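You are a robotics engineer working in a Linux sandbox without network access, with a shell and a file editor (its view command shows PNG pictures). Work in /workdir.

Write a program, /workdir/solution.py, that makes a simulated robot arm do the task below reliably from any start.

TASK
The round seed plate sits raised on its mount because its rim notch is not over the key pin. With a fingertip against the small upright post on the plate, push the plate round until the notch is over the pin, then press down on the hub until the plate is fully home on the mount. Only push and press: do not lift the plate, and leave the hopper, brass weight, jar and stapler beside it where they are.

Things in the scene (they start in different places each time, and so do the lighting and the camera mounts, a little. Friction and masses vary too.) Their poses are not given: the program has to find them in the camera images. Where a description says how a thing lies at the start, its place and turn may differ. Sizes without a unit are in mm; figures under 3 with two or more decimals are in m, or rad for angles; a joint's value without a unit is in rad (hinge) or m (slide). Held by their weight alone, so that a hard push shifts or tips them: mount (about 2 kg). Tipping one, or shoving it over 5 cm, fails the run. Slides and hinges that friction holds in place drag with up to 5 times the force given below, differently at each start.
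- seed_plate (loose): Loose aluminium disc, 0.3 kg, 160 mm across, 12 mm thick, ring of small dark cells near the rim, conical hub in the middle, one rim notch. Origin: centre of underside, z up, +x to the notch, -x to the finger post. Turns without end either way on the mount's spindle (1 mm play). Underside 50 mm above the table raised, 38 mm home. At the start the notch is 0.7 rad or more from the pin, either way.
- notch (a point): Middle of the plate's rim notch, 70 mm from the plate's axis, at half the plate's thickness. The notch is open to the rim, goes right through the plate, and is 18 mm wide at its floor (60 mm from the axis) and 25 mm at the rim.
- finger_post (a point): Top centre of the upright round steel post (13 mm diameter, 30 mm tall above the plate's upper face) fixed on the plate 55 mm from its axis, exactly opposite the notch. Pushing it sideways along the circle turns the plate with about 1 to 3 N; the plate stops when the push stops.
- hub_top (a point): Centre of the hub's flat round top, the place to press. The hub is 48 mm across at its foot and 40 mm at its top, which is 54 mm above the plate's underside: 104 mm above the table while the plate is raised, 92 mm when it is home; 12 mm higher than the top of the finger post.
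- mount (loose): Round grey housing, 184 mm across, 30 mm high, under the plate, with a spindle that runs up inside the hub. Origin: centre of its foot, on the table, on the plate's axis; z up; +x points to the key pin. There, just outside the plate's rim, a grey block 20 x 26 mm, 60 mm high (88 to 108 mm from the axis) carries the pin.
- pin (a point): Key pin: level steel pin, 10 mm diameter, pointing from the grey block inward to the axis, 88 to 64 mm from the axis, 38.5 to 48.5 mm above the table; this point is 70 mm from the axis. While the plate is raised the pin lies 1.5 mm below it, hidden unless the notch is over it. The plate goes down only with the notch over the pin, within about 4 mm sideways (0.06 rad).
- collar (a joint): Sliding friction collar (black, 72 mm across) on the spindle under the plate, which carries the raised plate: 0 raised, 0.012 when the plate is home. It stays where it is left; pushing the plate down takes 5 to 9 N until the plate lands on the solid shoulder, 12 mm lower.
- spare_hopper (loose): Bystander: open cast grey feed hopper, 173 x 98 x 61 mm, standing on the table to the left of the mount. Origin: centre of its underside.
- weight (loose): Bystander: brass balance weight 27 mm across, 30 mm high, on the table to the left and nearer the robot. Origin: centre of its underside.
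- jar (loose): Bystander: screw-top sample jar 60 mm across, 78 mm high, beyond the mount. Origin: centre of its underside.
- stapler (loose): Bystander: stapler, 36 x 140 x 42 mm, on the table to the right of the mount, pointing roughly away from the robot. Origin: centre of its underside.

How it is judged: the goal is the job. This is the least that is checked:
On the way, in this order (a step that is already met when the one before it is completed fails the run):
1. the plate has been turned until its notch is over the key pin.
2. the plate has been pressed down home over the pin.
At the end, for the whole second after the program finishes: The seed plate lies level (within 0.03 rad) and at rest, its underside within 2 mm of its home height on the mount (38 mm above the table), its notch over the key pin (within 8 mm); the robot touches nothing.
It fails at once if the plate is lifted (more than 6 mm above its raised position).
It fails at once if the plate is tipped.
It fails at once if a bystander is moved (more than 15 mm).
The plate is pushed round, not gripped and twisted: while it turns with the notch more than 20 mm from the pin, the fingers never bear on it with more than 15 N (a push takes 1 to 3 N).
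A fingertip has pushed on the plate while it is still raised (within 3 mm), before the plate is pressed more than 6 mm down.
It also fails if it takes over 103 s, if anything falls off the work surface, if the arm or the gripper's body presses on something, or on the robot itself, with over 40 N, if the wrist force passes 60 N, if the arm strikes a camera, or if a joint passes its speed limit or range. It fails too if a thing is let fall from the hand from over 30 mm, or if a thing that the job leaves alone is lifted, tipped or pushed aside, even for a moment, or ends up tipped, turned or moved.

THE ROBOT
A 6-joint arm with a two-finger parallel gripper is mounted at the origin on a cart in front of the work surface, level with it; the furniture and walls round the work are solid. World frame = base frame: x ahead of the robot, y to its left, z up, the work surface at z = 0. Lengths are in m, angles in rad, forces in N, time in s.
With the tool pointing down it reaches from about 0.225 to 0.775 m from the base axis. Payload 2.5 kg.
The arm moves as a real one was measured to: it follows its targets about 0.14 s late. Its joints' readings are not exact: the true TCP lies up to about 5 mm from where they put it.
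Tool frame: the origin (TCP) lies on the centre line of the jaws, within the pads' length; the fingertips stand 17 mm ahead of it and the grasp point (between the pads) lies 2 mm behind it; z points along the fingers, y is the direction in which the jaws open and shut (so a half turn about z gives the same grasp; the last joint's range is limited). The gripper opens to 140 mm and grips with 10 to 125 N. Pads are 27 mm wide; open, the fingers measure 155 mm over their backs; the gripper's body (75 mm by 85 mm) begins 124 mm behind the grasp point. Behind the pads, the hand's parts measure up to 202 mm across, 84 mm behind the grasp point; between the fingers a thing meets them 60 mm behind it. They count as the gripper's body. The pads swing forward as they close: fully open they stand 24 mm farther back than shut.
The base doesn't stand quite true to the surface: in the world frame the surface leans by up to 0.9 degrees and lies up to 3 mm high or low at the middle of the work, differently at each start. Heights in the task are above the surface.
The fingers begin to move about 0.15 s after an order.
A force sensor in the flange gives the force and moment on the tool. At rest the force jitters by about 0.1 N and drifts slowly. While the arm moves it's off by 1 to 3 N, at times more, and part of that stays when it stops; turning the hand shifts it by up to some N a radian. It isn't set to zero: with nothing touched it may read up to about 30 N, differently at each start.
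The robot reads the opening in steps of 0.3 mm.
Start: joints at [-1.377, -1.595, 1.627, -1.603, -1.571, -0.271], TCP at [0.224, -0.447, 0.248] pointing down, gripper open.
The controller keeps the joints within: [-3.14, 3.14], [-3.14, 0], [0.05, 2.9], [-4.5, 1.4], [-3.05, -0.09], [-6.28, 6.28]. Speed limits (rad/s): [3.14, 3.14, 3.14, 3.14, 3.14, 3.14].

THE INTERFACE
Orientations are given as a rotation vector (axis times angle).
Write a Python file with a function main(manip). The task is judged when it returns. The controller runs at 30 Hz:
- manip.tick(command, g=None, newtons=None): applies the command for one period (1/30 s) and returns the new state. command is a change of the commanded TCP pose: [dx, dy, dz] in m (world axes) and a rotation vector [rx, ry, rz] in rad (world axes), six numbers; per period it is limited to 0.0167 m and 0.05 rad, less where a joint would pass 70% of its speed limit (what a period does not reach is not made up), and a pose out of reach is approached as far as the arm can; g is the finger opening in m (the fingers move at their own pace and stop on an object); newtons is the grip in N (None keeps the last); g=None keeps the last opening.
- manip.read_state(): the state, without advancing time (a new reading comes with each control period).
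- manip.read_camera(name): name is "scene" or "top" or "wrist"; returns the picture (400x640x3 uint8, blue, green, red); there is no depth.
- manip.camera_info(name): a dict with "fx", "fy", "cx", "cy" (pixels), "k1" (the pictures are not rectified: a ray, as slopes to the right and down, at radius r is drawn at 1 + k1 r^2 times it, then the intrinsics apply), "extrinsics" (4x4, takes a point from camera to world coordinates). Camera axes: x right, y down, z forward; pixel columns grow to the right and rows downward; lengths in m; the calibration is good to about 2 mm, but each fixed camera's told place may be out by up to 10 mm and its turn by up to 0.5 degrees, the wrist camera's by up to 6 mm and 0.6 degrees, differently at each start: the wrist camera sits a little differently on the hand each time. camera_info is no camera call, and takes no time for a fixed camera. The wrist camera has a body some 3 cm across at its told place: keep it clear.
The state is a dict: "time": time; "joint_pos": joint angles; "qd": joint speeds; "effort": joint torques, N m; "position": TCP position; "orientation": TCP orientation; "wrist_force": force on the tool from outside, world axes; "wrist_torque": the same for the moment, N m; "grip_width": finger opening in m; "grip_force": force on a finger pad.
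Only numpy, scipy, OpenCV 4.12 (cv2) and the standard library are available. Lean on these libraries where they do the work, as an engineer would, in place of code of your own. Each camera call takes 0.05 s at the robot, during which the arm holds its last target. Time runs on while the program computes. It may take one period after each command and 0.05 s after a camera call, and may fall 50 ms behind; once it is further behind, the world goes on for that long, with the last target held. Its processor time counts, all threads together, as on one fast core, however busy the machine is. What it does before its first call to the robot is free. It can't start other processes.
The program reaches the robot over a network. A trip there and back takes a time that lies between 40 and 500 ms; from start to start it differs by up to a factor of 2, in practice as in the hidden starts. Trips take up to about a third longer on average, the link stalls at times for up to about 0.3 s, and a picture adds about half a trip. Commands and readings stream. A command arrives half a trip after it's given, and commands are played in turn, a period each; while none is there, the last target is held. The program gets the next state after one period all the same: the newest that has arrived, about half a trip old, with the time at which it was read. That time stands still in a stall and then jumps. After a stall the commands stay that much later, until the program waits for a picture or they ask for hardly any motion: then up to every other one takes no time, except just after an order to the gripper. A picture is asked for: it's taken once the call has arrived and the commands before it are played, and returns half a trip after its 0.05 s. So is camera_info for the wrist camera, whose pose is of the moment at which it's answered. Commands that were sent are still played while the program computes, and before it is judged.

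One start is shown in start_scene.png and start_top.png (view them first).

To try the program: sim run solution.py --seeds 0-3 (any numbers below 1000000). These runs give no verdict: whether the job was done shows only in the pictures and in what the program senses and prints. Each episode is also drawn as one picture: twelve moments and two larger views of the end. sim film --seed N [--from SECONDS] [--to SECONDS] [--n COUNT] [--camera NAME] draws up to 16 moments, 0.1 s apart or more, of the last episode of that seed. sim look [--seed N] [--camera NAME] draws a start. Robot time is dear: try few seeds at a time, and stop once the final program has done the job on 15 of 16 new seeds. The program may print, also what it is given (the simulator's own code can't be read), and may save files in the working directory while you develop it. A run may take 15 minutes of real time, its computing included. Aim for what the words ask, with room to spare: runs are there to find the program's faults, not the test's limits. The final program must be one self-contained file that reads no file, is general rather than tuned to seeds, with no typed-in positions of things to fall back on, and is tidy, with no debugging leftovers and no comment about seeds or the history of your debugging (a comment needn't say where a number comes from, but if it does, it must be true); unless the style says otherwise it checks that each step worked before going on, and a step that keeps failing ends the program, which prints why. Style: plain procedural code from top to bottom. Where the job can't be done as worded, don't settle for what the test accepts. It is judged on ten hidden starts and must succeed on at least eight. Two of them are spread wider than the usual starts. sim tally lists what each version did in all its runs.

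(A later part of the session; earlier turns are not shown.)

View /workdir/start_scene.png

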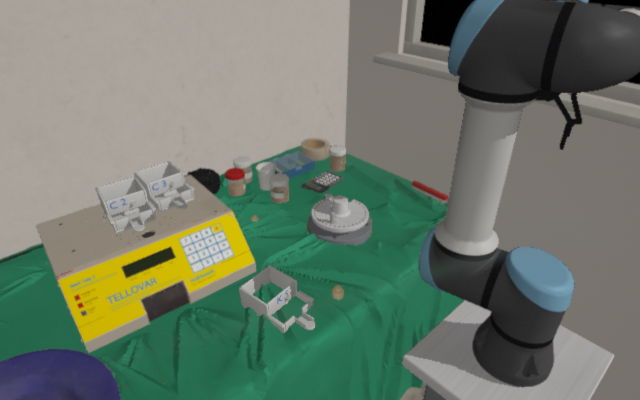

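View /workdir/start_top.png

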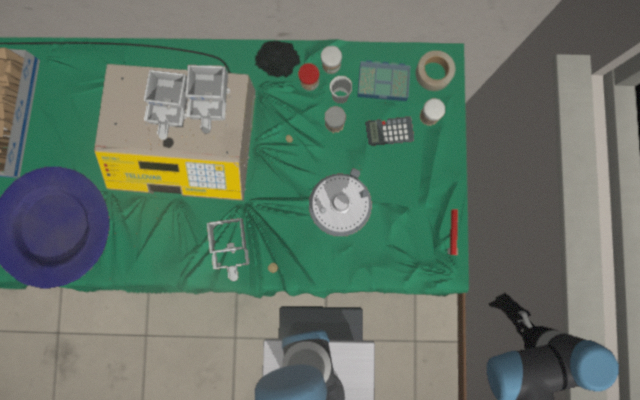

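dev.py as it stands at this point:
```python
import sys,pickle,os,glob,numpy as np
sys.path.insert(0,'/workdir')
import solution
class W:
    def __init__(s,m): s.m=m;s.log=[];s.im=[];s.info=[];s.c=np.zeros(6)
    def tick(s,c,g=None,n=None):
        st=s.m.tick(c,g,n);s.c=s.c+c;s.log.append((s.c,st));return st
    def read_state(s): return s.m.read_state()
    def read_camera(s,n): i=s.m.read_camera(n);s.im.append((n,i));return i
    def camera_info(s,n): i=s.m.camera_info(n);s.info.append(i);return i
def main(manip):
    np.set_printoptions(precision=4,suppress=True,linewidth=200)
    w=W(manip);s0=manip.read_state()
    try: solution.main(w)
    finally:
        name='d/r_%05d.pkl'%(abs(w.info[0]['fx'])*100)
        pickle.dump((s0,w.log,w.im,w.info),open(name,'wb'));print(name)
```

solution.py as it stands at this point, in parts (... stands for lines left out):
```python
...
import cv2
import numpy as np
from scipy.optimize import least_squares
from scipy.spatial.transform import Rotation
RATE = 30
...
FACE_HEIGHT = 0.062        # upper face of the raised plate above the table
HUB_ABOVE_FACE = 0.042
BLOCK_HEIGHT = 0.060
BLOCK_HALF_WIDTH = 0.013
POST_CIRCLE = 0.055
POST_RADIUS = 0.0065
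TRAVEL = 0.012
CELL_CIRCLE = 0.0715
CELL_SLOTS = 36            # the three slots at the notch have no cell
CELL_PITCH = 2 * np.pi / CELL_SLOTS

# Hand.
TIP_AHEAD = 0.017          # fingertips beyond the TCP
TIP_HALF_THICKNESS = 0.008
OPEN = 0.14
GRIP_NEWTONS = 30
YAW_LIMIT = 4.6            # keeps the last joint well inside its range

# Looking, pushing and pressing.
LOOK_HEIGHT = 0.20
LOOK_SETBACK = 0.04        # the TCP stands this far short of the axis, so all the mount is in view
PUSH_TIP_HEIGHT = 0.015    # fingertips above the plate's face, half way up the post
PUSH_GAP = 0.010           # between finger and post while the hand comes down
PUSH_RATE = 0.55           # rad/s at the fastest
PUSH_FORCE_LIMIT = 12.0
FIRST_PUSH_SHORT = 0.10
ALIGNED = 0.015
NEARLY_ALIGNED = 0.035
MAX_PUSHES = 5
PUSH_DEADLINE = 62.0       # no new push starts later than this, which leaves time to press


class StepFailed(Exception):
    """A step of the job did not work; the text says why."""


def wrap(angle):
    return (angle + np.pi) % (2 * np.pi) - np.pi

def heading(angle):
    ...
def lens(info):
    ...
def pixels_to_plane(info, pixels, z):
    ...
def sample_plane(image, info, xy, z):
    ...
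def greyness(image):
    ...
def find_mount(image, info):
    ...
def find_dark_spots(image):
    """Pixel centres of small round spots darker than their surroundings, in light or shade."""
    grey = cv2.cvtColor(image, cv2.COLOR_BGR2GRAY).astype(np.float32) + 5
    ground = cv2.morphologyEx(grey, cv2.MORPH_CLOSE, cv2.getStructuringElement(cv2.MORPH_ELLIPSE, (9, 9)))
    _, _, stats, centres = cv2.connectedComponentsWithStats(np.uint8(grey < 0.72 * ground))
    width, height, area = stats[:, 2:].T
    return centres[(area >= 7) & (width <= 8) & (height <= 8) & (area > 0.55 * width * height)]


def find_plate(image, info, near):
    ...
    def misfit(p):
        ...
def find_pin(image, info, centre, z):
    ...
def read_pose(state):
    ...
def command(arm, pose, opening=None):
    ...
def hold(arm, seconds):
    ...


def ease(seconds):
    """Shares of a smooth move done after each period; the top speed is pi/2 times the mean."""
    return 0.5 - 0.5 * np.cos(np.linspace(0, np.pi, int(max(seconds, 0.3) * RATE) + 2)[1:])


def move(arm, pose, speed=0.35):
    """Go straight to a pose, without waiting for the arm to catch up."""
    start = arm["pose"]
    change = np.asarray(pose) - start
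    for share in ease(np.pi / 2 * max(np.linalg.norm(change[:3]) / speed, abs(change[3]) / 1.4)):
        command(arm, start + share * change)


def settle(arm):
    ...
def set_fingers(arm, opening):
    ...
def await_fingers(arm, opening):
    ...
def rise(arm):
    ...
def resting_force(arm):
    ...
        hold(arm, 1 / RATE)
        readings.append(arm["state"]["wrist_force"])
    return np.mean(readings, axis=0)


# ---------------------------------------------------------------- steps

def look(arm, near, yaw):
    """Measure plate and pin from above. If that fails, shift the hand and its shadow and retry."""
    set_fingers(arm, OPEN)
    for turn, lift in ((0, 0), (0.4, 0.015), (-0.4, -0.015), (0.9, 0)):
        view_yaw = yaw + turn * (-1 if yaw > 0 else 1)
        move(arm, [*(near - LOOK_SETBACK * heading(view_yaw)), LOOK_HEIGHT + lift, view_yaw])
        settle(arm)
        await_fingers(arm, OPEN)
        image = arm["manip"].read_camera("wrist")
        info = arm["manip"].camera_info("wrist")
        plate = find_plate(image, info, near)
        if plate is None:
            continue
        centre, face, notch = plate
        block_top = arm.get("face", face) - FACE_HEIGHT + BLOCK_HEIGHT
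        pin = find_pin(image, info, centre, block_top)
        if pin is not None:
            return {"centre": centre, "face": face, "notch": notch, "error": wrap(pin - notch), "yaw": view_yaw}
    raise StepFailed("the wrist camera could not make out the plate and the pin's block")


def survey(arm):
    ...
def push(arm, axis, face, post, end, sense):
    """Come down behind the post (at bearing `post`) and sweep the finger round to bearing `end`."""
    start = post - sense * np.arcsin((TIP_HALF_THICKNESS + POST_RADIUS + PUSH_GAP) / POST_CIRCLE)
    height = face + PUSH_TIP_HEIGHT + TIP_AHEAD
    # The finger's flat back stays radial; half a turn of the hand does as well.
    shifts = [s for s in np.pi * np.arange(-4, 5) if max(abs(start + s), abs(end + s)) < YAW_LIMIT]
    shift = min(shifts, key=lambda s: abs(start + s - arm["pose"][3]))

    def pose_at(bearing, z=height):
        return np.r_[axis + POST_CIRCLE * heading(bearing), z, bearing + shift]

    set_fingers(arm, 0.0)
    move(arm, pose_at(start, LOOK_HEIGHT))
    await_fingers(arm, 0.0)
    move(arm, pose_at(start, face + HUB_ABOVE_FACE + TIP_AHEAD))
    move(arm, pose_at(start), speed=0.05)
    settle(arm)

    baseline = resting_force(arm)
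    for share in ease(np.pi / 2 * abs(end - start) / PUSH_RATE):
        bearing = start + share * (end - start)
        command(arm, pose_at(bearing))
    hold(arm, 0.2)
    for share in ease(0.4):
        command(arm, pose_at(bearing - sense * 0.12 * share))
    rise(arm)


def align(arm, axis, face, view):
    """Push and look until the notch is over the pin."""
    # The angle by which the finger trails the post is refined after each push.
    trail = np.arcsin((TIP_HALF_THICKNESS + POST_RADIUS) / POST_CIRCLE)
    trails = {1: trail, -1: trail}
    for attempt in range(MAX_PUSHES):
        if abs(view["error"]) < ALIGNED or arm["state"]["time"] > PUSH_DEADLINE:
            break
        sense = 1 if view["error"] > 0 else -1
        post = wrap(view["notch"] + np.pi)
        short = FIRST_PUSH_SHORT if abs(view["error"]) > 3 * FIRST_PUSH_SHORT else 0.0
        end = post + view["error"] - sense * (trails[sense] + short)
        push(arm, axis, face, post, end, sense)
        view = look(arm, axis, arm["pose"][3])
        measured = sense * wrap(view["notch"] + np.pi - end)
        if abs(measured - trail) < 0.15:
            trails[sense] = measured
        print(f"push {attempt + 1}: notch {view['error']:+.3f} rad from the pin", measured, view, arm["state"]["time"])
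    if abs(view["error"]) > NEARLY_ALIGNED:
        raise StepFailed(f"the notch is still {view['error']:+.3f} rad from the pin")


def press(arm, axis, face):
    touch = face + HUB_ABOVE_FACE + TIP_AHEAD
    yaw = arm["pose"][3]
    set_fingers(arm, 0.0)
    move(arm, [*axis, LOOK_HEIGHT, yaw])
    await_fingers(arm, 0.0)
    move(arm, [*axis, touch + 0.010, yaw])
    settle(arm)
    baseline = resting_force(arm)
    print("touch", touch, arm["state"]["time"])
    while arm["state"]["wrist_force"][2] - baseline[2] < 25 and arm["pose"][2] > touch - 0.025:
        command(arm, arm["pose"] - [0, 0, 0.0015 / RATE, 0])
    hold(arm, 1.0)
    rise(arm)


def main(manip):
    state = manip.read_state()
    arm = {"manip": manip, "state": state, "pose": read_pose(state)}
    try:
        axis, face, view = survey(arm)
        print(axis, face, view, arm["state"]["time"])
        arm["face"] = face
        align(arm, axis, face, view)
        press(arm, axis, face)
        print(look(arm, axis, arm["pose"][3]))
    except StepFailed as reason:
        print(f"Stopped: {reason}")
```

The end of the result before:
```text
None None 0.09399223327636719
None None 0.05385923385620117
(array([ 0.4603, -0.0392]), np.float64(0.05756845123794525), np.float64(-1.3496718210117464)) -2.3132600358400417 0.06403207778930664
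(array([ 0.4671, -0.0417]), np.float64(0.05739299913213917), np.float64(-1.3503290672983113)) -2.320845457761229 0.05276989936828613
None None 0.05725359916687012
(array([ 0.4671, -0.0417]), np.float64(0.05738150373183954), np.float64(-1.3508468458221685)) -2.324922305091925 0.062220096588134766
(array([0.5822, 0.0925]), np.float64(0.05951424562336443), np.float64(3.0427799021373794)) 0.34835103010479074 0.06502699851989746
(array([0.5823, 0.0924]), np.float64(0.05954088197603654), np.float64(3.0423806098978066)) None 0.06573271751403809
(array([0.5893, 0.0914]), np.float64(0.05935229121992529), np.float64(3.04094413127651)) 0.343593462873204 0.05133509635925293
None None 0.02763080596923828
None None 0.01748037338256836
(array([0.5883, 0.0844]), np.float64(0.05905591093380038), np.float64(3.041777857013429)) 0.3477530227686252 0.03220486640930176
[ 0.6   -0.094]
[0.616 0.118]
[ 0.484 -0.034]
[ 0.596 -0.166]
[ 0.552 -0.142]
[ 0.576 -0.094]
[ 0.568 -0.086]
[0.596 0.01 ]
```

```bash
cd /workdir; sim run dev.py --seeds 1-2
```

```text
seed 1: ran (50.81 s)
  peaks (forces smoothed over 0.04 s; joint_speed as a share of its limit): {'wrist_N': 30.24, 'joint_speed': 0.47}
  printed:
    [0.5853 0.0882] 0.059445571937925934 {'centre': array([0.5811, 0.0849]), 'face': np.float64(0.05940437941069523), 'notch': np.float64(3.042611975832253), 'error': np.float64(-2.6888025469969423), 'yaw': 1.5707963267948966} 8.0417
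    push 1: notch -0.164 rad from the pin 0.22657471447683264 {'centre': array([0.5897, 0.0887]), 'face': np.float64(0.059336475216959714), 'notch': np.float64(0.4940247147984591), 'error': np.float64(-0.1641124977360633), 'yaw': np.float64(-2.300993224314502)} 21.625
    push 2: notch +0.003 rad from the pin 0.22807098939413528 {'centre': array([0.5898, 0.0879]), 'face': np.float64(0.0593025629585746), 'notch': np.float64(0.3284159421450932), 'error': np.float64(0.0029154052610391723), 'yaw': np.float64(-2.4651057220505646)} 27.8583
    touch 0.11844557193792594 30.1917
    {'centre': array([0.5908, 0.0879]), 'face': np.float64(0.047202204993525204), 'notch': np.float64(0.3306094821460528), 'error': np.float64(0.0049945569622456), 'yaw': np.float64(-2.4651057220505646)}
    d/r_47226.pkl
seed 2: ran (43.19 s)
  peaks (forces smoothed over 0.04 s; joint_speed as a share of its limit): {'wrist_N': 35.85, 'joint_speed': 0.46}
  printed:
    [ 0.4626 -0.044 ] 0.0575392195899471 {'centre': array([ 0.4649, -0.0487]), 'face': np.float64(0.05727365881176506), 'notch': np.float64(-1.3498536009002802), 'error': np.float64(-0.978551998296104), 'yaw': 1.5707963267948966} 7.3083
    push 1: notch -0.137 rad from the pin 0.23622919367293838 {'centre': array([ 0.4645, -0.0496]), 'face': np.float64(0.057474641554585475), 'notch': np.float64(-2.1978447924293425), 'error': np.float64(-0.1372726075477546), 'yaw': np.float64(1.299977054833389)} 15.55
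    push 2: notch +0.001 rad from the pin 0.23596954819994886 {'centre': array([ 0.4637, -0.0497]), 'face': np.float64(0.05746995879998016), 'notch': np.float64(-2.3348577545041076), 'error': np.float64(0.0010035889462072234), 'yaw': np.float64(1.1627044472856345)} 21.8167
    touch 0.1165392195899471 24.175
    {'centre': array([ 0.4638, -0.0496]), 'face': np.float64(0.045157033189126186), 'notch': np.float64(-2.3355415336549736), 'error': np.float64(0.001452610394730769), 'yaw': np.float64(1.1627044472856345)}
    d/r_47226.pkl
seed 1 drawn, picture: /workdir/pics/film_5_1.png
seed 2 drawn, picture: /workdir/pics/film_5_2.png
2 run
```

```bash
cd /workdir; sed -i "s|abs(w.info\[0\]\['fx'\])\*100|abs(w.info[0]['extrinsics'][0,3])*1e5|" dev.py; cat > t3.py <<'E'
import pickle,sys,numpy as np,cv2
np.set_printoptions(precision=2,suppress=True,linewidth=200)
s0,log,im,info=pickle.load(open(sys.argv[1],'rb'))
t0,t1,k=map(float,sys.argv[2:5])
for c,s in log[::int(k)]:
    if t0<s['time']<t1: print('%.2f'%s['time'],(c[:3]+s0['position'])*1000,(s['position']-c[:3]-s0['position'])*1000,s['wrist_force'],'%.1f'%(s['grip_width']*1000),s['grip_force'])
w=[i for n,i in im if n=='wrist']
while len(w)%3:w.append(w[0]*0)
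cv2.imwrite('d/m.png',np.vstack([np.hstack(w[i:i+3]) for i in range(0,len(w),3)]))
E
python3 t3.py d/r_47226.pkl 9 42 5
```

View /workdir/d/m.png

View /workdir/pics/film_5_1.png

```text
9.06 [606.91  72.2  200.  ] [-11.8  -14.06   0.02] [-1.    1.85 -2.6 ] 65.6 0.0
9.22 [615.87  82.86 200.  ] [-13.96 -16.67   0.01] [ 0.03  2.57 -1.59] 23.9 0.0
9.39 [624.43  93.06 200.  ] [-14.1  -16.85   0.03] [-1.24  2.1  -2.9 ] 0.0 0.0
9.55 [631.36 101.31 200.  ] [-12.63 -15.1    0.02] [ 0.9   2.81 -1.35] 0.0 0.0
9.72 [635.65 106.42 200.  ] [ -8.53 -10.2    0.02] [ 1.54  0.63 -2.19] 0.0 0.0
9.89 [636.75 107.73 198.35] [-3.72 -4.41  1.65] [ 1.58  0.76 -1.87] 0.0 0.0
10.05 [636.75 107.73 153.42] [-0.74 -0.86 46.51] [ 2.53  1.19 -0.98] 0.0 0.0
10.22 [636.75 107.73 118.45] [ 0.64 -0.07 67.78] [ 2.13 -0.24  2.13] 0.0 0.0
10.38 [636.75 107.73 116.06] [ 0.29 -0.01 24.09] [ 2.35  0.53 -3.28] 0.0 0.0
10.56 [636.75 107.73 109.73] [-0.21 -0.01  9.73] [ 1.53  0.4  -2.7 ] 0.0 0.0
10.72 [636.75 107.73 101.71] [ 0.03  0.   12.43] [ 1.63  0.59 -1.82] 0.0 0.0
10.89 [636.75 107.73  94.84] [ 0.02  0.   12.2 ] [ 1.72  1.1  -1.76] 0.0 0.0
11.05 [636.75 107.73  91.54] [-0.    0.    8.15] [ 1.23  0.99 -1.16] 0.0 0.0
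11.22 [636.75 107.73  91.45] [-0.05  0.    2.38] [ 1.61  0.95 -1.43] 0.0 0.0
11.39 [636.75 107.73  91.45] [-0.04  0.    0.19] [ 2.13  0.78 -1.84] 0.0 0.0
11.56 [636.75 107.73  91.45] [-0.    0.    0.02] [ 1.96  0.69 -1.58] 0.0 0.0
11.72 [636.79 107.63  91.45] [-0.05  0.09 -0.01] [ 1.91  0.58 -1.56] 0.0 0.0
11.88 [636.94 107.23  91.45] [-0.18  0.49  0.  ] [ 1.85  0.77 -1.66] 0.0 0.0
12.06 [637.2  106.51  91.45] [-0.37  0.98 -0.  ] [ 1.91  0.72 -1.33] 0.0 0.0
12.22 [637.55 105.49  91.45] [-0.53  1.52 -0.01] [ 1.57  1.05 -1.13] 0.0 0.0
12.39 [637.97 104.15  91.45] [-0.66  2.04  0.  ] [ 1.97  0.49 -1.79] 0.0 0.0
12.56 [638.44 102.5   91.45] [-0.75  2.57  0.01] [ 1.99  0.84 -1.36] 0.0 0.0
12.72 [638.93 100.54  91.45] [-0.81  3.09 -0.  ] [ 1.32  0.36 -1.4 ] 0.0 0.0
12.89 [639.41  98.26  91.45] [-0.81  3.61 -0.  ] [ 2.34  0.66 -1.97] 0.0 0.0
13.05 [639.82  95.69  91.45] [-0.76  4.23  0.01] [ 1.48  0.9  -1.45] 0.0 0.0
13.22 [640.14  92.82  91.45] [-0.6   4.61  0.01] [ 2.56  0.46 -1.7 ] 0.0 0.0
13.39 [640.31  89.67  91.45] [-0.4   5.14 -0.02] [ 1.77  1.2  -2.12] -0.0 0.19757865462452173
13.56 [640.3   86.27  91.45] [-0.1   5.59 -0.01] [ 2.08  0.2  -1.41] -0.0 0.20113983191549778
13.72 [640.05  82.64  91.45] [ 0.23  6.01 -0.01] [ 1.82  0.41 -2.32] -0.0 0.256974371150136
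13.88 [639.52  78.82  91.45] [ 0.69  6.53 -0.01] [ 2.4  -0.47 -1.61] -0.0 0.2587328664958477
14.05 [638.68  74.85  91.45] [1.23 6.82 0.02] [ 2.53 -0.68 -0.98] -0.0 0.24382364004850388
14.22 [637.49  70.77  91.45] [1.79 6.84 0.04] [ 2.12 -0.48 -0.39] -0.0 0.24435712024569511
14.39 [635.93  66.65  91.45] [2.42 6.95 0.05] [ 2.25 -0.96 -1.  ] -0.0 0.24511453695595264
14.56 [633.96  62.53  91.45] [3.07 6.97 0.05] [ 2.2  -0.13 -1.7 ] -0.0 0.2582285553216934
14.72 [631.6   58.47  91.45] [3.73 6.91 0.04] [ 2.14 -1.4  -1.13] -0.0 0.2677791751921177
14.89 [628.83  54.55  91.45] [4.45 6.72 0.07] [ 2.75 -2.11 -1.1 ] -0.0 0.2566587645560503
15.06 [625.67  50.82  91.45] [5.1  6.43 0.07] [ 2.59 -1.51 -1.1 ] -0.0 0.2525558788329363
15.22 [622.14  47.34  91.45] [5.75 6.03 0.08] [ 2.1  -2.37 -2.19] -0.0 0.2505962736904621
15.39 [618.27  44.17  91.45] [6.28 5.59 0.03] [ 2.29 -2.76 -1.01] -0.0 0.26635981164872646
15.56 [614.12  41.35  91.45] [6.85 5.01 0.08] [ 1.85 -3.47 -1.22] -0.0 0.25597195141017437
15.72 [609.72  38.92  91.45] [7.29 4.36 0.08] [ 1.52 -3.24 -1.92] -0.0 0.2534388564527035
15.89 [605.13  36.9   91.45] [7.65 3.68 0.09] [ 1.39 -3.72 -2.12] -0.0 0.2501343749463558
16.06 [600.42  35.32  91.45] [7.89 2.95 0.09] [ 1.06 -5.   -2.26] -0.0 0.257989140227437
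16.23 [595.65  34.19  91.45] [8.04 2.25 0.09] [ 0.34 -3.69 -1.41] -0.0 0.2528625726699829
16.39 [590.88  33.49  91.45] [8.1  1.46 0.1 ] [ 1.06 -3.96 -1.36] -0.0 0.2548680268228054
16.55 [586.18  33.22  91.45] [8.26 0.78 0.09] [ 0.15 -4.73 -1.74] -0.0 0.25583546608686447
16.72 [581.59  33.34  91.45] [8.1  0.11 0.09] [-0.11 -4.24 -1.38] -0.0 0.2721845358610153
16.89 [577.17  33.82  91.45] [ 7.62 -0.55  0.09] [ 0.39 -4.87 -1.33] -0.0 0.26686007156968117
17.06 [572.96  34.62  91.45] [ 7.29 -1.11  0.08] [-0.83 -5.16 -1.6 ] -0.0 0.25699255988001823
17.22 [569.    35.69  91.45] [ 7.11 -1.66  0.09] [-0.85 -4.96 -1.95] -0.0 0.25368427857756615
17.38 [565.32  36.98  91.45] [ 6.65 -2.06  0.11] [-1.39 -5.4  -2.52] -0.0 0.25148285552859306
17.56 [561.94  38.44  91.45] [ 6.   -2.34  0.12] [-1.31 -4.37 -1.75] -0.0 0.26677289977669716
17.73 [558.87  40.    91.45] [ 5.48 -2.54  0.09] [-1.12 -3.52 -1.28] -0.0 0.26521858759224415
17.89 [556.11  41.62  91.45] [ 4.94 -2.69  0.08] [-1.4  -4.42 -0.83] -0.0 0.26056076399981976
18.06 [553.66  43.25  91.45] [ 4.41 -2.76  0.09] [-1.63 -4.65 -1.34] -0.0 0.25290624238550663
18.23 [551.52  44.84  91.45] [ 3.89 -2.73  0.09] [-2.87 -5.45 -0.87] -0.0 0.25210739113390446
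18.38 [549.67  46.34  91.45] [ 3.49 -2.71  0.09] [-2.61 -4.92 -1.01] -0.0 0.24820354767143726
18.56 [548.11  47.72  91.45] [ 2.9  -2.43  0.08] [-3.11 -5.35 -1.4 ] -0.0 0.25334673933684826
18.72 [546.82  48.95  91.45] [ 2.53 -2.27  0.09] [-2.76 -5.52 -1.4 ] -0.0 0.26366000063717365
18.88 [545.79  49.99  91.45] [ 2.08 -1.95  0.1 ] [-2.93 -5.09 -0.89] -0.0 0.26662180200219154
19.06 [545.    50.82  91.45] [ 1.59 -1.56  0.09] [-3.24 -4.93 -1.8 ] -0.0 0.2637967374175787
19.23 [544.44  51.43  91.45] [ 1.2  -1.19  0.09] [-2.83 -4.85 -1.25] -0.0 0.2631000056862831
19.38 [544.11  51.8   91.45] [ 0.84 -0.86  0.09] [-2.76 -4.74 -1.43] -0.0 0.2578721009194851
19.56 [544.    51.92  91.45] [ 0.44 -0.43  0.1 ] [-3.28 -5.   -1.57] -0.0 0.25724331848323345
19.73 [544.    51.92  91.45] [ 0.16 -0.13  0.08] [-3.86 -4.68 -1.44] -0.0 0.25524090975522995
19.89 [544.96  50.86  91.45] [-0.85  0.99  0.09] [-3.67 -4.76 -1.66] -0.0 0.2548976428806782
20.06 [547.6   48.2   91.45] [-3.37  3.48  0.05] [-4.9  -4.17 -1.85] -0.0 0.0
20.23 [548.65  47.24  92.63] [-2.74  2.66 -1.18] [-3.85 -3.43 -1.5 ] -0.0 0.0
20.38 [548.65  47.24 128.95] [ -0.67   0.63 -37.51] [-2.86 -4.47 -1.69] -0.0 0.0
20.56 [548.65  47.24 182.04] [ -0.49   0.09 -78.75] [-3.89 -4.82 -4.31] -0.0 0.0
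20.73 [548.65  47.24 200.  ] [  0.43  -0.07 -52.13] [-3.22 -5.41 -1.92] -0.0 0.0
20.89 [569.09  70.08 200.  ] [-19.64 -22.96 -10.42] [-4.47 -6.51 -0.09] -0.0 0.0
21.06 [604.04 109.12 200.  ] [-49.7  -55.95  -0.7 ] [-5.68 -6.79 -1.53] 13.9 0.0
21.23 [612.01 118.02 200.  ] [-29.53 -33.98   0.47] [-4.9  -5.07 -3.55] 55.7 0.0
21.38 [612.01 118.02 200.  ] [-5.56 -6.52 -0.05] [-2.53 -3.82 -1.88] 95.1 0.0
21.56 [612.01 118.02 200.  ] [-0.49 -0.46 -0.16] [-3.41 -4.54 -1.42] 138.3 0.0
22.12 [608.67 113.74 200.  ] [3.35 4.28 0.01] [-3.84 -4.62 -1.84] 140.0 0.0
22.30 [579.28  76.15 200.  ] [32.41 41.4  -0.02] [-2.71 -3.51 -1.55] 140.0 0.0
22.47 [554.44  44.38 200.  ] [43.1  54.9  -0.13] [-1.82 -3.51 -1.14] 107.4 0.0
22.63 [553.6   43.29 200.  ] [14.9  18.28  0.23] [-4.62 -6.95 -1.14] 65.6 0.0
22.80 [553.6   43.29 200.  ] [1.7  1.85 0.26] [-3.93 -4.57 -1.73] 23.9 0.0
22.97 [553.6   43.29 193.53] [0.16 0.14 6.54] [-3.01 -4.   -1.63] 0.0 0.0
23.13 [553.6   43.29 142.28] [ 0.1   0.   57.38] [-3.41 -4.27 -0.95] 0.0 0.0
23.30 [553.6   43.29 118.35] [ 0.85 -0.12 57.5 ] [-3.   -4.12  1.02] 0.0 0.0
23.47 [553.6   43.29 115.05] [-0.04 -0.01 16.22] [-2.79 -5.13 -4.05] 0.0 0.0
23.63 [553.6   43.29 108.18] [-0.13  0.   10.24] [-3.66 -4.94 -1.93] 0.0 0.0
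23.79 [553.6   43.29 100.16] [ 0.03  0.01 13.06] [-3.01 -5.1  -1.17] 0.0 0.0
23.97 [553.6   43.29  93.84] [ 0.02 -0.   11.64] [-2.68 -3.67 -1.11] 0.0 0.0
24.13 [553.6   43.29  91.45] [-0.01  0.01  6.53] [-3.82 -4.35 -1.2 ] 0.0 0.0
24.30 [553.6   43.29  91.45] [-0.05  0.    1.48] [-2.9  -4.86 -1.54] 0.0 0.0
24.46 [553.6   43.29  91.45] [-0.04  0.01  0.13] [-3.45 -4.53 -1.68] 0.0 0.0
24.62 [553.6   43.29  91.45] [-0.01  0.    0.01] [-3.44 -4.22 -1.91] 0.0 0.0
24.80 [552.71  43.93  91.45] [ 0.88 -0.64  0.01] [-3.3  -4.32 -1.85] 0.0 0.0
24.97 [550.31  45.8   91.45] [ 3.05 -2.31 -0.  ] [-2.99 -4.64 -2.22] 0.0 0.0
25.13 [547.03  48.74  91.45] [ 4.89 -4.21 -0.01] [-2.61 -4.17 -1.49] 0.0 0.0
25.30 [543.68  52.29  91.45] [ 5.53 -5.53 -0.01] [-3.04 -4.48 -1.56] 0.0 0.0
25.47 [540.94  55.74  91.45] [ 4.96 -5.82 -0.  ] [-3.89 -4.81 -1.69] 0.0 0.0
25.62 [539.21  58.24  91.45] [ 3.74 -5.01  0.03] [-3.17 -5.04 -2.39] -0.0 0.2410341426730156
25.80 [538.63  59.16  91.45] [ 1.77 -2.62  0.03] [-4.37 -4.31 -2.08] -0.0 0.2250566566362977
25.97 [538.63  59.16  91.45] [ 0.42 -0.64  0.04] [-3.61 -4.24 -1.53] -0.0 0.22395784500986338
26.12 [539.4   57.96  91.45] [-0.67  1.07  0.05] [-3.96 -4.46 -2.03] -0.0 0.23334387224167585
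26.30 [541.57  54.9   91.45] [-2.75  3.96  0.03] [-4.26 -4.2  -2.06] -0.0 0.0
26.46 [542.44  53.78  92.63] [-2.36  3.21 -1.17] [-4.4  -3.33 -2.09] -0.0 0.0
26.63 [542.44  53.78 128.95] [ -0.52   0.64 -37.49] [-4.28 -4.   -1.96] -0.0 0.0
26.80 [542.44  53.78 182.04] [ -0.47   0.08 -78.74] [-5.09 -4.77 -3.57] -0.0 0.0
26.97 [542.44  53.78 200.  ] [  0.43  -0.06 -52.14] [-4.14 -3.79 -1.32] -0.0 0.0
27.13 [566.35  72.97 200.  ] [-23.09 -19.3  -10.41] [-4.08 -4.71  0.29] -0.0 0.0
27.30 [607.21 105.78 200.  ] [-58.15 -47.    -0.65] [-6.22 -5.74 -1.39] 13.9 0.0
27.47 [616.52 113.26 200.  ] [-34.64 -28.64   0.6 ] [-4.79 -4.11 -2.81] 55.7 0.0
27.62 [616.52 113.26 200.  ] [-6.53 -5.54 -0.03] [-2.08 -2.86 -1.52] 95.1 0.0
27.80 [616.52 113.26 200.  ] [-0.56 -0.4  -0.17] [-4.34 -4.11 -1.57] 138.3 0.0
28.39 [613.54 110.86 200.  ] [ 2.98  2.4  -0.01] [-4.07 -4.12 -1.85] 140.0 0.0
28.56 [591.76  93.38 200.  ] [24.48 19.59 -0.01] [-3.38 -3.87 -1.94] 140.0 0.0
28.73 [585.33  88.21 200.  ] [19.3  15.44 -0.15] [-4.25 -3.59 -1.64] 107.4 0.0
28.89 [585.33  88.21 200.  ] [3.37 2.58 0.16] [-4.43 -4.72 -1.46] 65.6 0.0
29.06 [585.33  88.21 200.  ] [0.32 0.21 0.11] [-3.7  -3.76 -2.14] 23.9 0.0
29.23 [585.33  88.21 193.17] [0.03 0.01 6.85] [-3.88 -3.31 -1.88] 0.0 0.0
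29.39 [585.33  88.21 143.19] [ 0.08  0.01 56.44] [-3.69 -3.35 -0.71] 0.0 0.0
29.56 [585.33  88.21 128.45] [ 0.81 -0.04 46.9 ] [-2.53 -3.96 -0.95] 0.0 0.0
29.72 [585.33  88.21 128.45] [-0.23  0.02  9.11] [-3.96 -3.78 -3.59] 0.0 0.0
29.89 [585.33  88.21 128.45] [-0.11  0.    0.59] [-3.72 -4.12 -1.74] 0.0 0.0
30.05 [585.33  88.21 128.45] [-0.01  0.    0.05] [-4.34 -4.17 -1.4 ] 0.0 0.0
30.22 [585.33  88.21 128.4 ] [-0.01  0.01  0.04] [-4.31 -3.99 -1.46] 0.0 0.0
30.39 [585.33  88.21 128.15] [-0.01  0.01  0.29] [-4.4  -4.02 -1.62] 0.0 0.0
30.56 [585.33  88.21 127.9 ] [-0.    0.01  0.4 ] [-4.16 -3.93 -1.55] 0.0 0.0
30.73 [585.33  88.21 127.65] [-0.01  0.01  0.41] [-4.1  -3.88 -1.62] 0.0 0.0
30.89 [585.33  88.21 127.4 ] [-0.01  0.    0.42] [-4.09 -3.75 -1.38] 0.0 0.0
31.06 [585.33  88.21 127.15] [-0.01  0.01  0.42] [-4.17 -4.04 -1.63] 0.0 0.0
31.22 [585.33  88.21 126.9 ] [ 0.   -0.    0.43] [-4.12 -3.83 -1.4 ] 0.0 0.0
31.38 [585.33  88.21 126.65] [-0.   -0.    0.42] [-4.08 -4.42 -1.57] 0.0 0.0
31.56 [585.33  88.21 126.4 ] [-0.01 -0.01  0.41] [-4.05 -4.19 -1.34] 0.0 0.0
31.73 [585.33  88.21 126.15] [-0.01  0.01  0.41] [-4.57 -4.29 -1.43] 0.0 0.0
31.89 [585.33  88.21 125.9 ] [-0.01  0.    0.41] [-4.42 -3.98 -1.64] 0.0 0.0
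32.06 [585.33  88.21 125.65] [-0.01  0.01  0.42] [-4.31 -4.07 -1.64] 0.0 0.0
32.23 [585.33  88.21 125.4 ] [0.   0.   0.42] [-4.53 -4.18 -1.66] 0.0 0.0
32.38 [585.33  88.21 125.15] [-0.   -0.01  0.42] [-4.39 -3.95 -1.69] 0.0 0.0
32.56 [585.33  88.21 124.9 ] [-0.    0.01  0.42] [-4.45 -4.03 -1.63] 0.0 0.0
32.73 [585.33  88.21 124.65] [-0.01  0.01  0.4 ] [-4.56 -4.03 -1.28] 0.0 0.0
32.89 [585.33  88.21 124.4 ] [0.   0.   0.43] [-4.4  -3.92 -1.24] 0.0 0.0
33.05 [585.33  88.21 124.15] [-0.01  0.    0.41] [-4.41 -4.15 -1.15] 0.0 0.0
33.22 [585.33  88.21 123.9 ] [-0.01  0.01  0.43] [-4.56 -4.04 -1.26] 0.0 0.0
33.39 [585.33  88.21 123.65] [-0.    0.01  0.42] [-4.4  -4.26 -1.51] 0.0 0.0
33.56 [585.33  88.21 123.4 ] [-0.01  0.    0.41] [-4.73 -3.92 -1.52] 0.0 0.0
33.73 [585.33  88.21 123.15] [-0.01 -0.01  0.41] [-4.29 -4.08 -1.38] 0.0 0.0
33.88 [585.33  88.21 122.9 ] [-0.    0.01  0.43] [-4.8  -4.3  -1.73] 0.0 0.0
34.06 [585.33  88.21 122.65] [-0.01  0.01  0.4 ] [-4.22 -4.17 -1.47] 0.0 0.0
34.22 [585.33  88.21 122.4 ] [-0.    0.    0.43] [-4.41 -4.29 -1.67] 0.0 0.0
34.39 [585.33  88.21 122.15] [-0.    0.    0.42] [-4.45 -4.27 -1.52] 0.0 0.0
34.56 [585.33  88.21 121.9 ] [-0.01  0.01  0.41] [-4.31 -4.33 -1.3 ] 0.0 0.0
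34.72 [585.33  88.21 121.65] [-0.01 -0.01  0.42] [-4.29 -4.24 -1.51] 0.0 0.0
34.89 [585.33  88.21 121.4 ] [ 0.   -0.    0.42] [-4.23 -4.37 -1.57] 0.0 0.0
35.06 [585.33  88.21 121.15] [-0.02  0.01  0.41] [-4.09 -4.19 -1.6 ] 0.0 0.0
35.23 [585.33  88.21 120.9 ] [-0.    0.    0.42] [-4.44 -4.14 -1.25] 0.0 0.0
35.39 [585.33  88.21 120.65] [ 0.   -0.    0.41] [-4.23 -4.01 -1.52] 0.0 0.0
35.56 [585.33  88.21 120.4 ] [-0.01  0.01  0.42] [-4.26 -4.28 -1.27] 0.0 0.0
35.73 [585.33  88.21 120.15] [-0.01 -0.01  0.41] [-4.49 -4.11 -1.42] 0.0 0.0
35.89 [585.33  88.21 119.9 ] [-0.01  0.    0.41] [-4.64 -4.01 -1.17] 0.0 0.0
36.06 [585.33  88.21 119.65] [-0.01  0.    0.4 ] [-4.32 -4.04 -1.27] 0.0 0.0
36.22 [585.33  88.21 119.4 ] [0.   0.01 0.43] [-4.51 -3.95 -1.45] 0.0 0.0
36.38 [585.33  88.21 119.15] [-0.    0.    0.43] [-4.45 -4.07 -1.  ] 0.0 0.0
36.56 [585.33  88.21 118.9 ] [-0.01 -0.01  0.42] [-4.45 -3.88 -1.73] 0.0 0.0
36.73 [585.33  88.21 118.65] [-0.01  0.01  0.41] [-4.15 -3.89 -1.37] 0.0 0.0
36.89 [585.33  88.21 118.4 ] [-0.   -0.    0.42] [-4.51 -4.32 -1.52] 0.0 0.0
37.06 [585.33  88.21 118.15] [-0.01  0.    0.41] [-4.42 -4.39 -1.3 ] 0.0 0.0
37.23 [585.33  88.21 117.9 ] [ 0.02 -0.    0.51] [-4.89 -4.33  0.7 ] 0.0 1.0206024983790485
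37.39 [585.33  88.21 117.65] [ 0.06 -0.    0.69] [-6.   -4.04  3.28] 0.0 2.4146310857031494
37.56 [585.33  88.21 117.4 ] [ 0.08 -0.01  0.88] [-7.01 -4.19  6.13] 0.0 3.7195541520486586
37.73 [585.33  88.21 117.15] [ 0.1  -0.02  0.94] [-7.16 -4.18  5.87] 0.0 3.7180188462662045
37.88 [585.33  88.21 116.9 ] [ 0.09 -0.01  0.96] [-6.85 -4.22  5.96] 0.0 3.717506411630893
38.06 [585.33  88.21 116.65] [ 0.09 -0.01  0.95] [-7.08 -3.89  5.67] 0.0 3.718280873290496
38.23 [585.33  88.21 116.4 ] [ 0.08 -0.02  0.93] [-6.69 -3.94  5.69] 0.0 3.7183027902210597
38.39 [585.33  88.21 116.15] [ 0.08 -0.03  0.94] [-6.78 -4.4   6.01] 0.0 3.7188747944310308
38.56 [585.33  88.21 115.9 ] [ 0.07 -0.02  0.92] [-6.85 -3.9   5.77] 0.0 3.718245976633625
38.73 [585.33  88.21 115.65] [ 0.11 -0.03  0.95] [-6.71 -4.04  6.01] 0.0 3.702483649685746
38.89 [585.33  88.21 115.4 ] [ 0.12 -0.02  0.96] [-6.54 -4.19  5.72] 0.0 3.701364767330233
39.06 [585.33  88.21 115.15] [ 0.11 -0.01  0.95] [-6.68 -4.11  5.83] 0.0 3.7016617630433757
39.23 [585.33  88.21 114.9 ] [ 0.12 -0.02  0.95] [-6.52 -3.95  6.29] 0.0 3.7010162547812797
39.39 [585.33  88.21 114.65] [ 0.12 -0.03  0.95] [-6.87 -3.91  6.03] 0.0 3.7018385133706033
39.56 [585.33  88.21 114.4 ] [ 0.1  -0.02  0.94] [-7.01 -4.28  6.21] 0.0 3.7010680021194275
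39.73 [585.33  88.21 114.15] [ 0.1  -0.01  0.95] [-6.82 -3.86  5.91] 0.0 3.701277554500848
39.89 [585.33  88.21 113.9 ] [ 0.11 -0.02  0.96] [-7.25 -3.69  5.96] 0.0 3.7010244747216348
40.06 [585.33  88.21 113.65] [ 0.11 -0.03  0.95] [-7.07 -4.01  5.73] 0.0 3.7011128160520457
40.23 [585.33  88.21 113.4 ] [ 0.09 -0.03  0.93] [-7.14 -3.85  5.75] 0.0 3.7009253237920348
40.39 [585.33  88.21 113.15] [ 0.1  -0.03  0.94] [-7.24 -3.85  6.16] 0.0 3.700785201508552
40.56 [585.33  88.21 112.9 ] [ 0.09 -0.02  0.93] [-7.11 -4.21  5.91] 0.0 3.701243657997111
40.73 [585.33  88.21 112.65] [ 0.09 -0.02  0.94] [-7.33 -4.11  5.83] 0.0 3.7005797479650937
40.89 [585.33  88.21 112.4 ] [ 0.09 -0.02  0.94] [-7.09 -3.69  5.81] 0.0 3.7005819582554977
41.06 [585.33  88.21 112.15] [ 0.08 -0.02  0.92] [-6.91 -3.7   5.86] 0.0 3.7009776225022506
41.23 [585.33  88.21 111.9 ] [ 0.08 -0.03  0.93] [-7.   -4.19  5.98] 0.0 3.7007619958603755
41.39 [585.33  88.21 111.65] [ 0.09 -0.02  0.94] [-7.24 -3.88  6.05] 0.0 3.70066318064346
41.55 [585.33  88.21 111.4 ] [ 0.08 -0.01  0.93] [-7.4  -3.85  6.45] 0.0 3.7007266281580087
41.73 [585.33  88.21 111.15] [ 0.08 -0.02  0.93] [-7.33 -3.9   6.3 ] 0.0 3.700415519415401
41.89 [585.33  88.21 110.9 ] [ 0.07 -0.02  0.92] [-7.5  -4.23  6.36] 0.0 3.7007031610119157
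```

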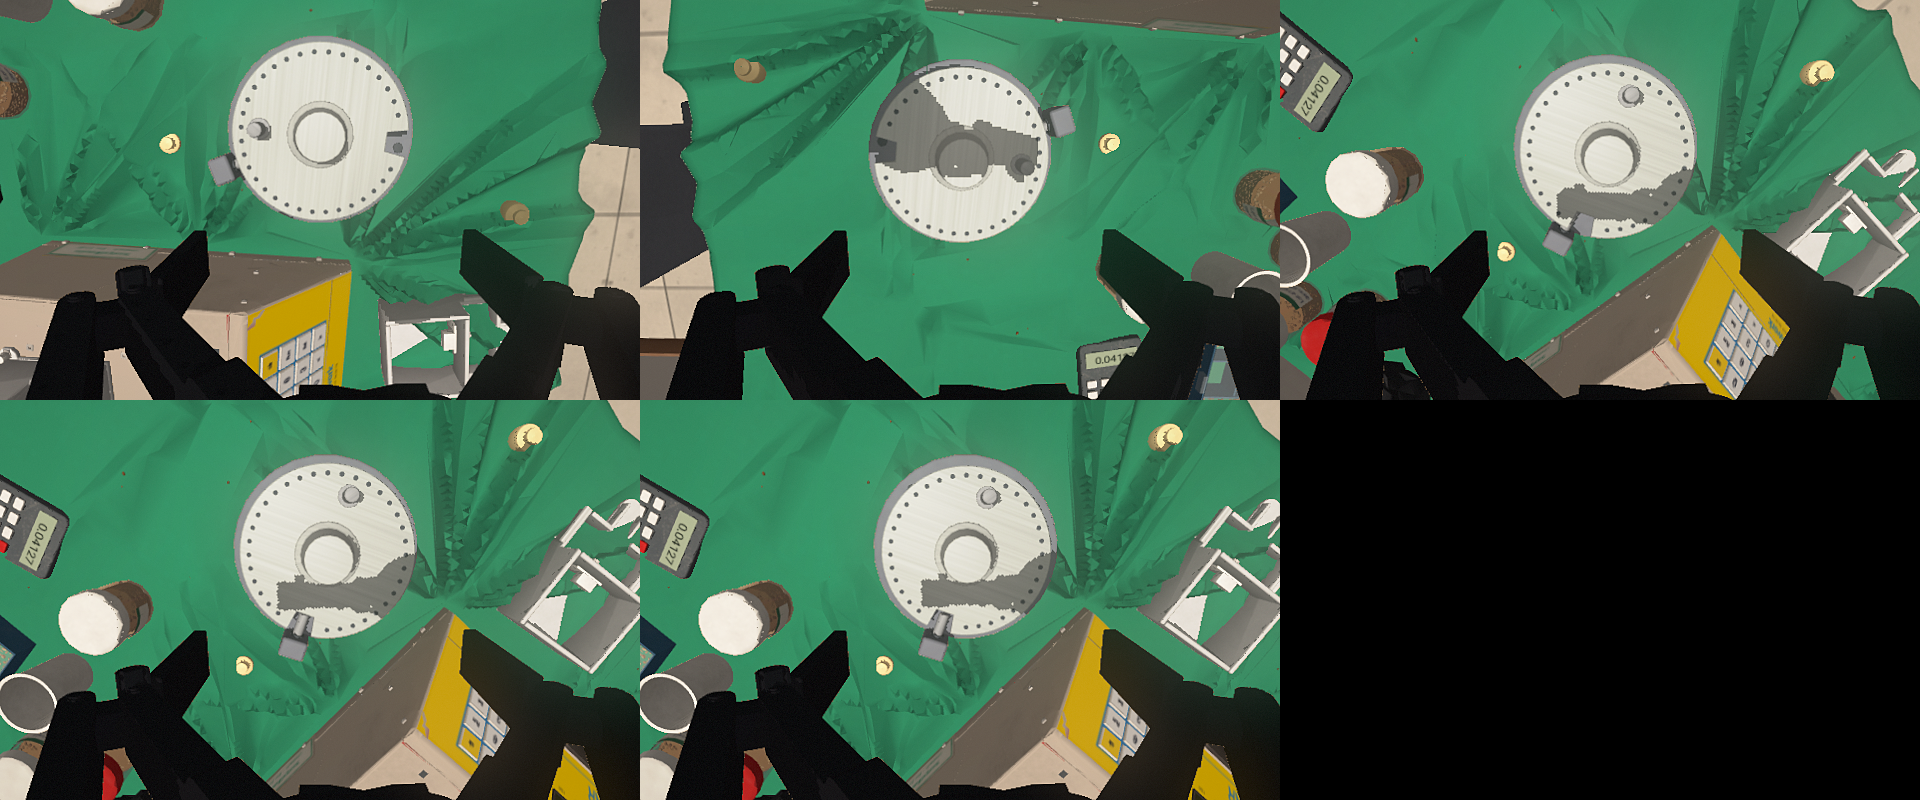

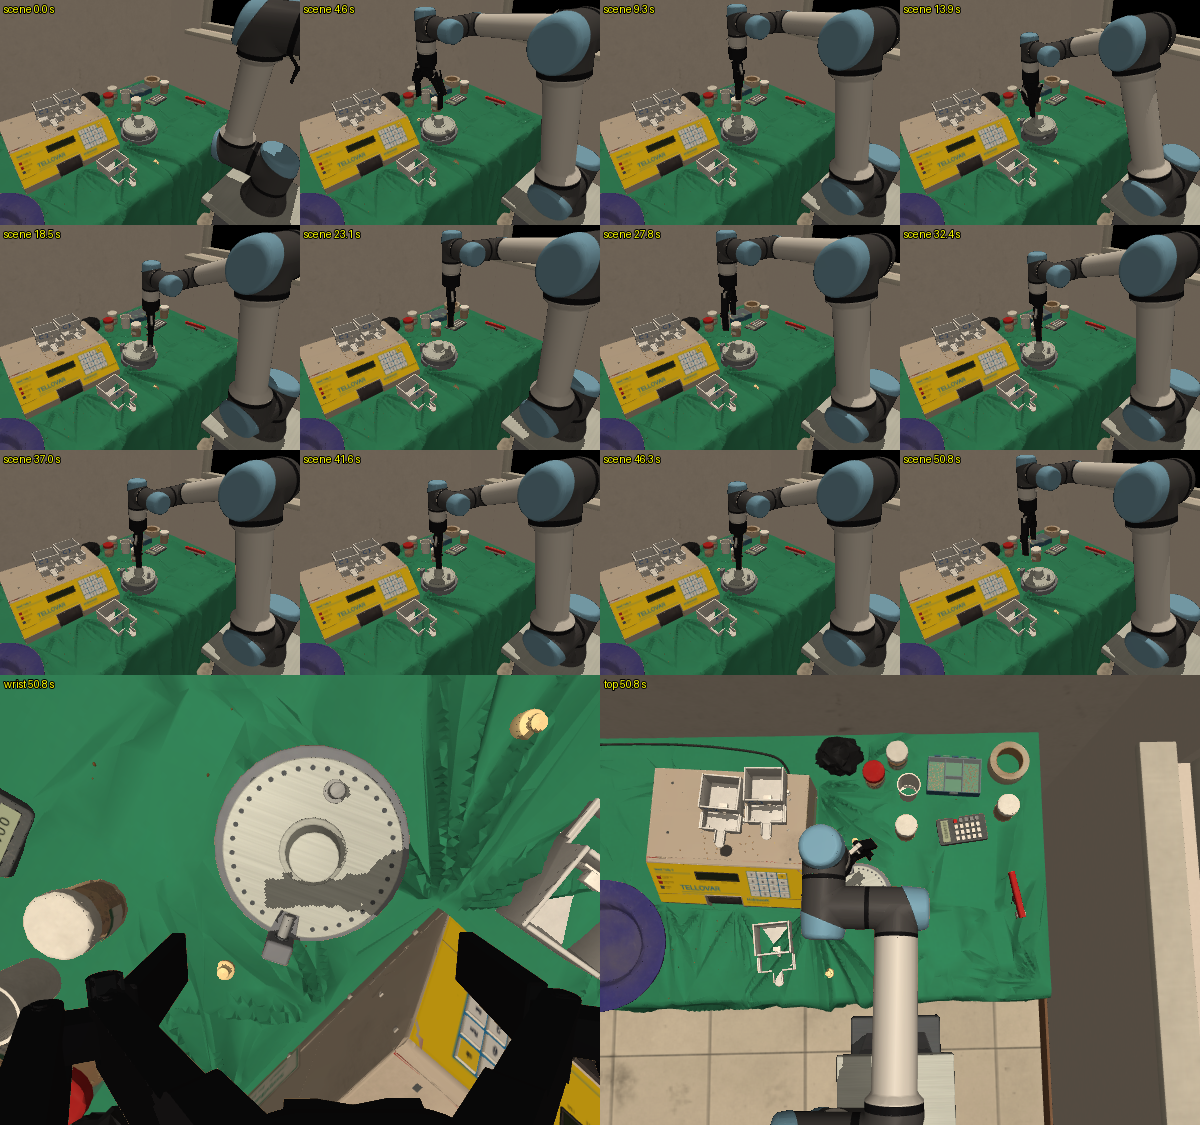

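```bash
cd /workdir; python3 - <<'E'
s=open('solution.py').read()
def rep(a,b):
    global s
    assert s.count(a)==1,a
    s=s.replace(a,b)
rep("TIP_HALF_THICKNESS = 0.008","TIP_HALF_THICKNESS = 0.0065")
a=s.index("# Looking, pushing and pressing."); b=s.index("class StepFailed")
s=s[:a]+'''# Looking.
LOOK_HEIGHT = 0.20
LOOK_SETBACK = 0.04        # the TCP stands this far short of the axis, so all the mount is in view

# Pushing.
PUSH_TIP_HEIGHT = 0.015    # fingertips above the plate's face, half way up the post
PUSH_GAP = 0.011           # between finger and post while the hand comes down
PUSH_RATE = 0.55           # rad/s at the fastest
PUSH_JAM_FORCE = 8.0
PUSH_SHORT = 0.10          # a long push stops this far short; a measured short one finishes
ALIGNED = 0.015
NEARLY_ALIGNED = 0.035     # accepted when no pushes are left
MAX_PUSHES = 5

# Pressing. The speeds are low because the force is read up to a second late.
PRESS_MARGIN = 0.010       # allowance for the error in the measured height
PRESS_SPEED = 0.0016
LANDING_SPEED = 0.0008
CREEP_SPEED = 0.0003
TOUCH_FORCE = 3.0
LANDED_FORCE = 8.0         # rise above the collar's drag that marks the shoulder
PRESS_FORCE_LIMIT = 52.0
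HOME_TOLERANCE = 0.001
MAX_PRESSES = 3

# Seconds after which no further push or press is begun, and at which a press is broken off.
LAST_START = 72.0
PRESS_DEADLINE = 94.0


'''+s[b:]
rep('''    return centres[(area >= 7) & (width <= 8) & (height <= 8) & (area > 0.55 * width * height)]''',
'''    return centres[(area >= 7) & (width <= 7) & (height <= 7) & (area > 0.55 * width * height)]''')
rep("def move(arm, pose, speed=0.35):","def move(arm, pose, speed=0.3):")
rep("abs(change[3]) / 1.4","abs(change[3]) / 1.3")
rep('''def look(arm, near, yaw):
    """Measure plate and pin from above. If that fails, shift the hand and its shadow and retry."""''',
'''def look(arm, near, yaw, raised_face=None):
    """Measure plate and pin from above. If that fails, shift the hand and its shadow and retry.

    raised_face, once known, fixes the block's height; until then the plate is taken as raised.
    """''')
rep('''arm.get("face", face) - FACE''','''(face if raised_face is None else raised_face) - FACE''')
rep('''    baseline = resting_force(arm)
    for share in ease(np.pi / 2 * abs(end - start) / PUSH_RATE):
        bearing = start + share * (end - start)
        command(arm, pose_at(bearing))
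    hold(arm, 0.2)
    for share in ease(0.4):
        command(arm, pose_at(bearing - sense * 0.12 * share))
    rise(arm)
''','''    # The sensor's zero shifts as the hand turns, so the baseline follows the reading slowly.
    baseline = resting_force(arm)
    for share in ease(np.pi / 2 * abs(end - start) / PUSH_RATE):
        command(arm, pose_at(start + share * (end - start)))
        force = arm["state"]["wrist_force"] - baseline
        baseline += force / RATE
        if np.linalg.norm(force) > PUSH_JAM_FORCE:
            print("the plate resists: push broken off")
            end += wrap(read_pose(arm["state"])[3] - shift - end)
            break
    else:
        hold(arm, 0.2)
    # Leave the post before rising, so that nothing drags the plate up.
    move(arm, pose_at(end - sense * 0.12), speed=0.03)
    rise(arm)
''')
a=s.index("def align(")
s=s[:a]+'''def align(arm, axis, face, view):
    """Push and look until the notch is over the pin. Returns the last view."""
    # The angle by which the finger trails the post, either way round, is refined after each push.
    nominal = np.arcsin((TIP_HALF_THICKNESS + POST_RADIUS) / POST_CIRCLE)
    trail = {1: nominal, -1: nominal}
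    for _ in range(MAX_PUSHES):
        if abs(view["error"]) < ALIGNED or arm["state"]["time"] > LAST_START:
            break
        sense = 1 if view["error"] > 0 else -1
        post = wrap(view["notch"] + np.pi)
        short = PUSH_SHORT if abs(view["error"]) > 3 * PUSH_SHORT else 0.0
        end = post + view["error"] - sense * (trail[sense] + short)
        push(arm, axis, face, post, end, sense)
        view = look(arm, axis, arm["pose"][3], face)
        measured = sense * wrap(view["notch"] + np.pi - end)
        if abs(measured - nominal) < 0.15:
            trail[sense] = measured
        print(f"pushed: notch {view['error']:+.3f} rad from the pin")
    if abs(view["error"]) > NEARLY_ALIGNED:
        raise StepFailed(f"the notch is still {view['error']:+.3f} rad from the pin")
    return view


def press(arm, axis, face, travel):
    """Press the hub down by `travel`, until the force shows the shoulder. True if it was felt."""
    expected = face + HUB_ABOVE_FACE + TIP_AHEAD
    yaw = arm["pose"][3]
    set_fingers(arm, 0.0)
    move(arm, [*axis, LOOK_HEIGHT, yaw])
    await_fingers(arm, 0.0)
    move(arm, [*axis, expected + PRESS_MARGIN, yaw], speed=0.15)
    settle(arm)

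    baseline = resting_force(arm)[2]
    touched_at, drags, landed = None, [], False
    while arm["state"]["time"] < PRESS_DEADLINE:
        force = arm["state"]["wrist_force"][2] - baseline
        z = arm["state"]["position"][2]
        if force < TOUCH_FORCE and not drags:
            touched_at = z
        depth = 0.0 if touched_at is None else touched_at - z
        nearly_down = depth > travel - 0.002
        if 0.001 < depth and not nearly_down:
            drags.append(force)
        drag = np.median(drags) if drags else 10.0
        landed = nearly_down and force > min(drag + LANDED_FORCE, PRESS_FORCE_LIMIT)
        if landed or force > PRESS_FORCE_LIMIT or z < expected - travel - PRESS_MARGIN:
            break
        speed = np.interp(force, [10.0, 45.0], [PRESS_SPEED, CREEP_SPEED])
        if nearly_down:
            speed = min(speed, LANDING_SPEED)
        command(arm, arm["pose"] - [0, 0, speed / RATE, 0])
    print(f"pressed {depth * 1000:.1f} mm, force at the end {force:.0f} N")
    move(arm, arm["pose"] + [0, 0, 0.006, 0], speed=0.03)
    rise(arm)
    return landed


def seat_plate(arm):
    axis, face, view = survey(arm)
    print(f"plate at {np.round(axis, 3)}, notch {view['error']:+.3f} rad from the pin")
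    drop = 0.0
    for _ in range(MAX_PRESSES):
        if drop < 0.003:
            view = align(arm, axis, face, view)
        landed = press(arm, axis, face - drop, TRAVEL - drop)
        view = look(arm, axis, arm["pose"][3], face)
        drop = face - view["face"]
        print(f"plate seen {drop * 1000:.1f} mm lower, notch {view['error']:+.3f} rad from the pin")
        if landed and drop > TRAVEL - HOME_TOLERANCE:
            return
        if arm["state"]["time"] > LAST_START:
            break
    raise StepFailed("the plate could not be confirmed home")


def main(manip):
    state = manip.read_state()
    arm = {"manip": manip, "state": state, "pose": read_pose(state)}
    try:
        seat_plate(arm)
        print("Done: the plate is home over the pin.")
    except StepFailed as reason:
        print(f"Stopped: {reason}.")
        rise(arm)
'''
rep("touched_at, drags, landed = None, [], False","touched_at, drags = arm[\"pose\"][2], []")
rep('''    while arm["state"]["time"] < PRESS_DEADLINE:
''','''    while True:
''')
rep("depth = 0.0 if touched_at is None else touched_at - z","depth = touched_at - z")
rep('''        if landed or force > PRESS_FORCE_LIMIT or z < expected - travel - PRESS_MARGIN:
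''','''        missed = z < expected - travel - PRESS_MARGIN
        if landed or missed or force > PRESS_FORCE_LIMIT or arm["state"]["time"] > PRESS_DEADLINE:
''')
open('solution.py','w').write(s)
E
sim run dev.py --seeds 3-6
```

```text
seed 3: ran (45.93 s)
  peaks (forces smoothed over 0.04 s; joint_speed as a share of its limit): {'wrist_N': 17.68, 'joint_speed': 0.42}
  printed:
    plate at [ 0.567 -0.178], notch -1.477 rad from the pin
    pushed: notch -0.112 rad from the pin
    pushed: notch +0.001 rad from the pin
    pressed 12.2 mm, force at the end 16 N
    plate seen 11.7 mm lower, notch -0.000 rad from the pin
    Done: the plate is home over the pin.
    d/r_40597.pkl
seed 4: ran (43.68 s)
  peaks (forces smoothed over 0.04 s; joint_speed as a share of its limit): {'wrist_N': 20.14, 'joint_speed': 0.42}
  printed:
    plate at [ 0.559 -0.162], notch -1.553 rad from the pin
    pushed: notch -0.127 rad from the pin
    pushed: notch +0.001 rad from the pin
    pressed 12.1 mm, force at the end 16 N
    plate seen 11.9 mm lower, notch +0.001 rad from the pin
    Done: the plate is home over the pin.
    d/r_43761.pkl
seed 5: ran (42.36 s)
  peaks (forces smoothed over 0.04 s; joint_speed as a share of its limit): {'wrist_N': 19.18, 'joint_speed': 0.43}
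  printed:
    plate at [ 0.568 -0.111], notch -0.925 rad from the pin
    pushed: notch -0.111 rad from the pin
    pushed: notch -0.000 rad from the pin
    pressed 12.2 mm, force at the end 16 N
    plate seen 12.3 mm lower, notch +0.000 rad from the pin
    Done: the plate is home over the pin.
    d/r_40150.pkl
seed 6: ran (50.23 s, 0.05 s of it while the program computed)
  peaks (forces smoothed over 0.04 s; joint_speed as a share of its limit): {'wrist_N': 19.81, 'joint_speed': 0.43}
  printed:
    plate at [ 0.545 -0.107], notch -2.312 rad from the pin
    pushed: notch -0.122 rad from the pin
    pushed: notch +0.001 rad from the pin
    pressed 12.1 mm, force at the end 16 N
    plate seen 11.7 mm lower, notch +0.004 rad from the pin
    Done: the plate is home over the pin.
    d/r_42228.pkl
seed 3 drawn, picture: /workdir/pics/film_9_3.png
seed 4 drawn, picture: /workdir/pics/film_9_4.png
seed 5 drawn, picture: /workdir/pics/film_9_5.png
seed 6 drawn, picture: /workdir/pics/film_9_6.png
4 run
```

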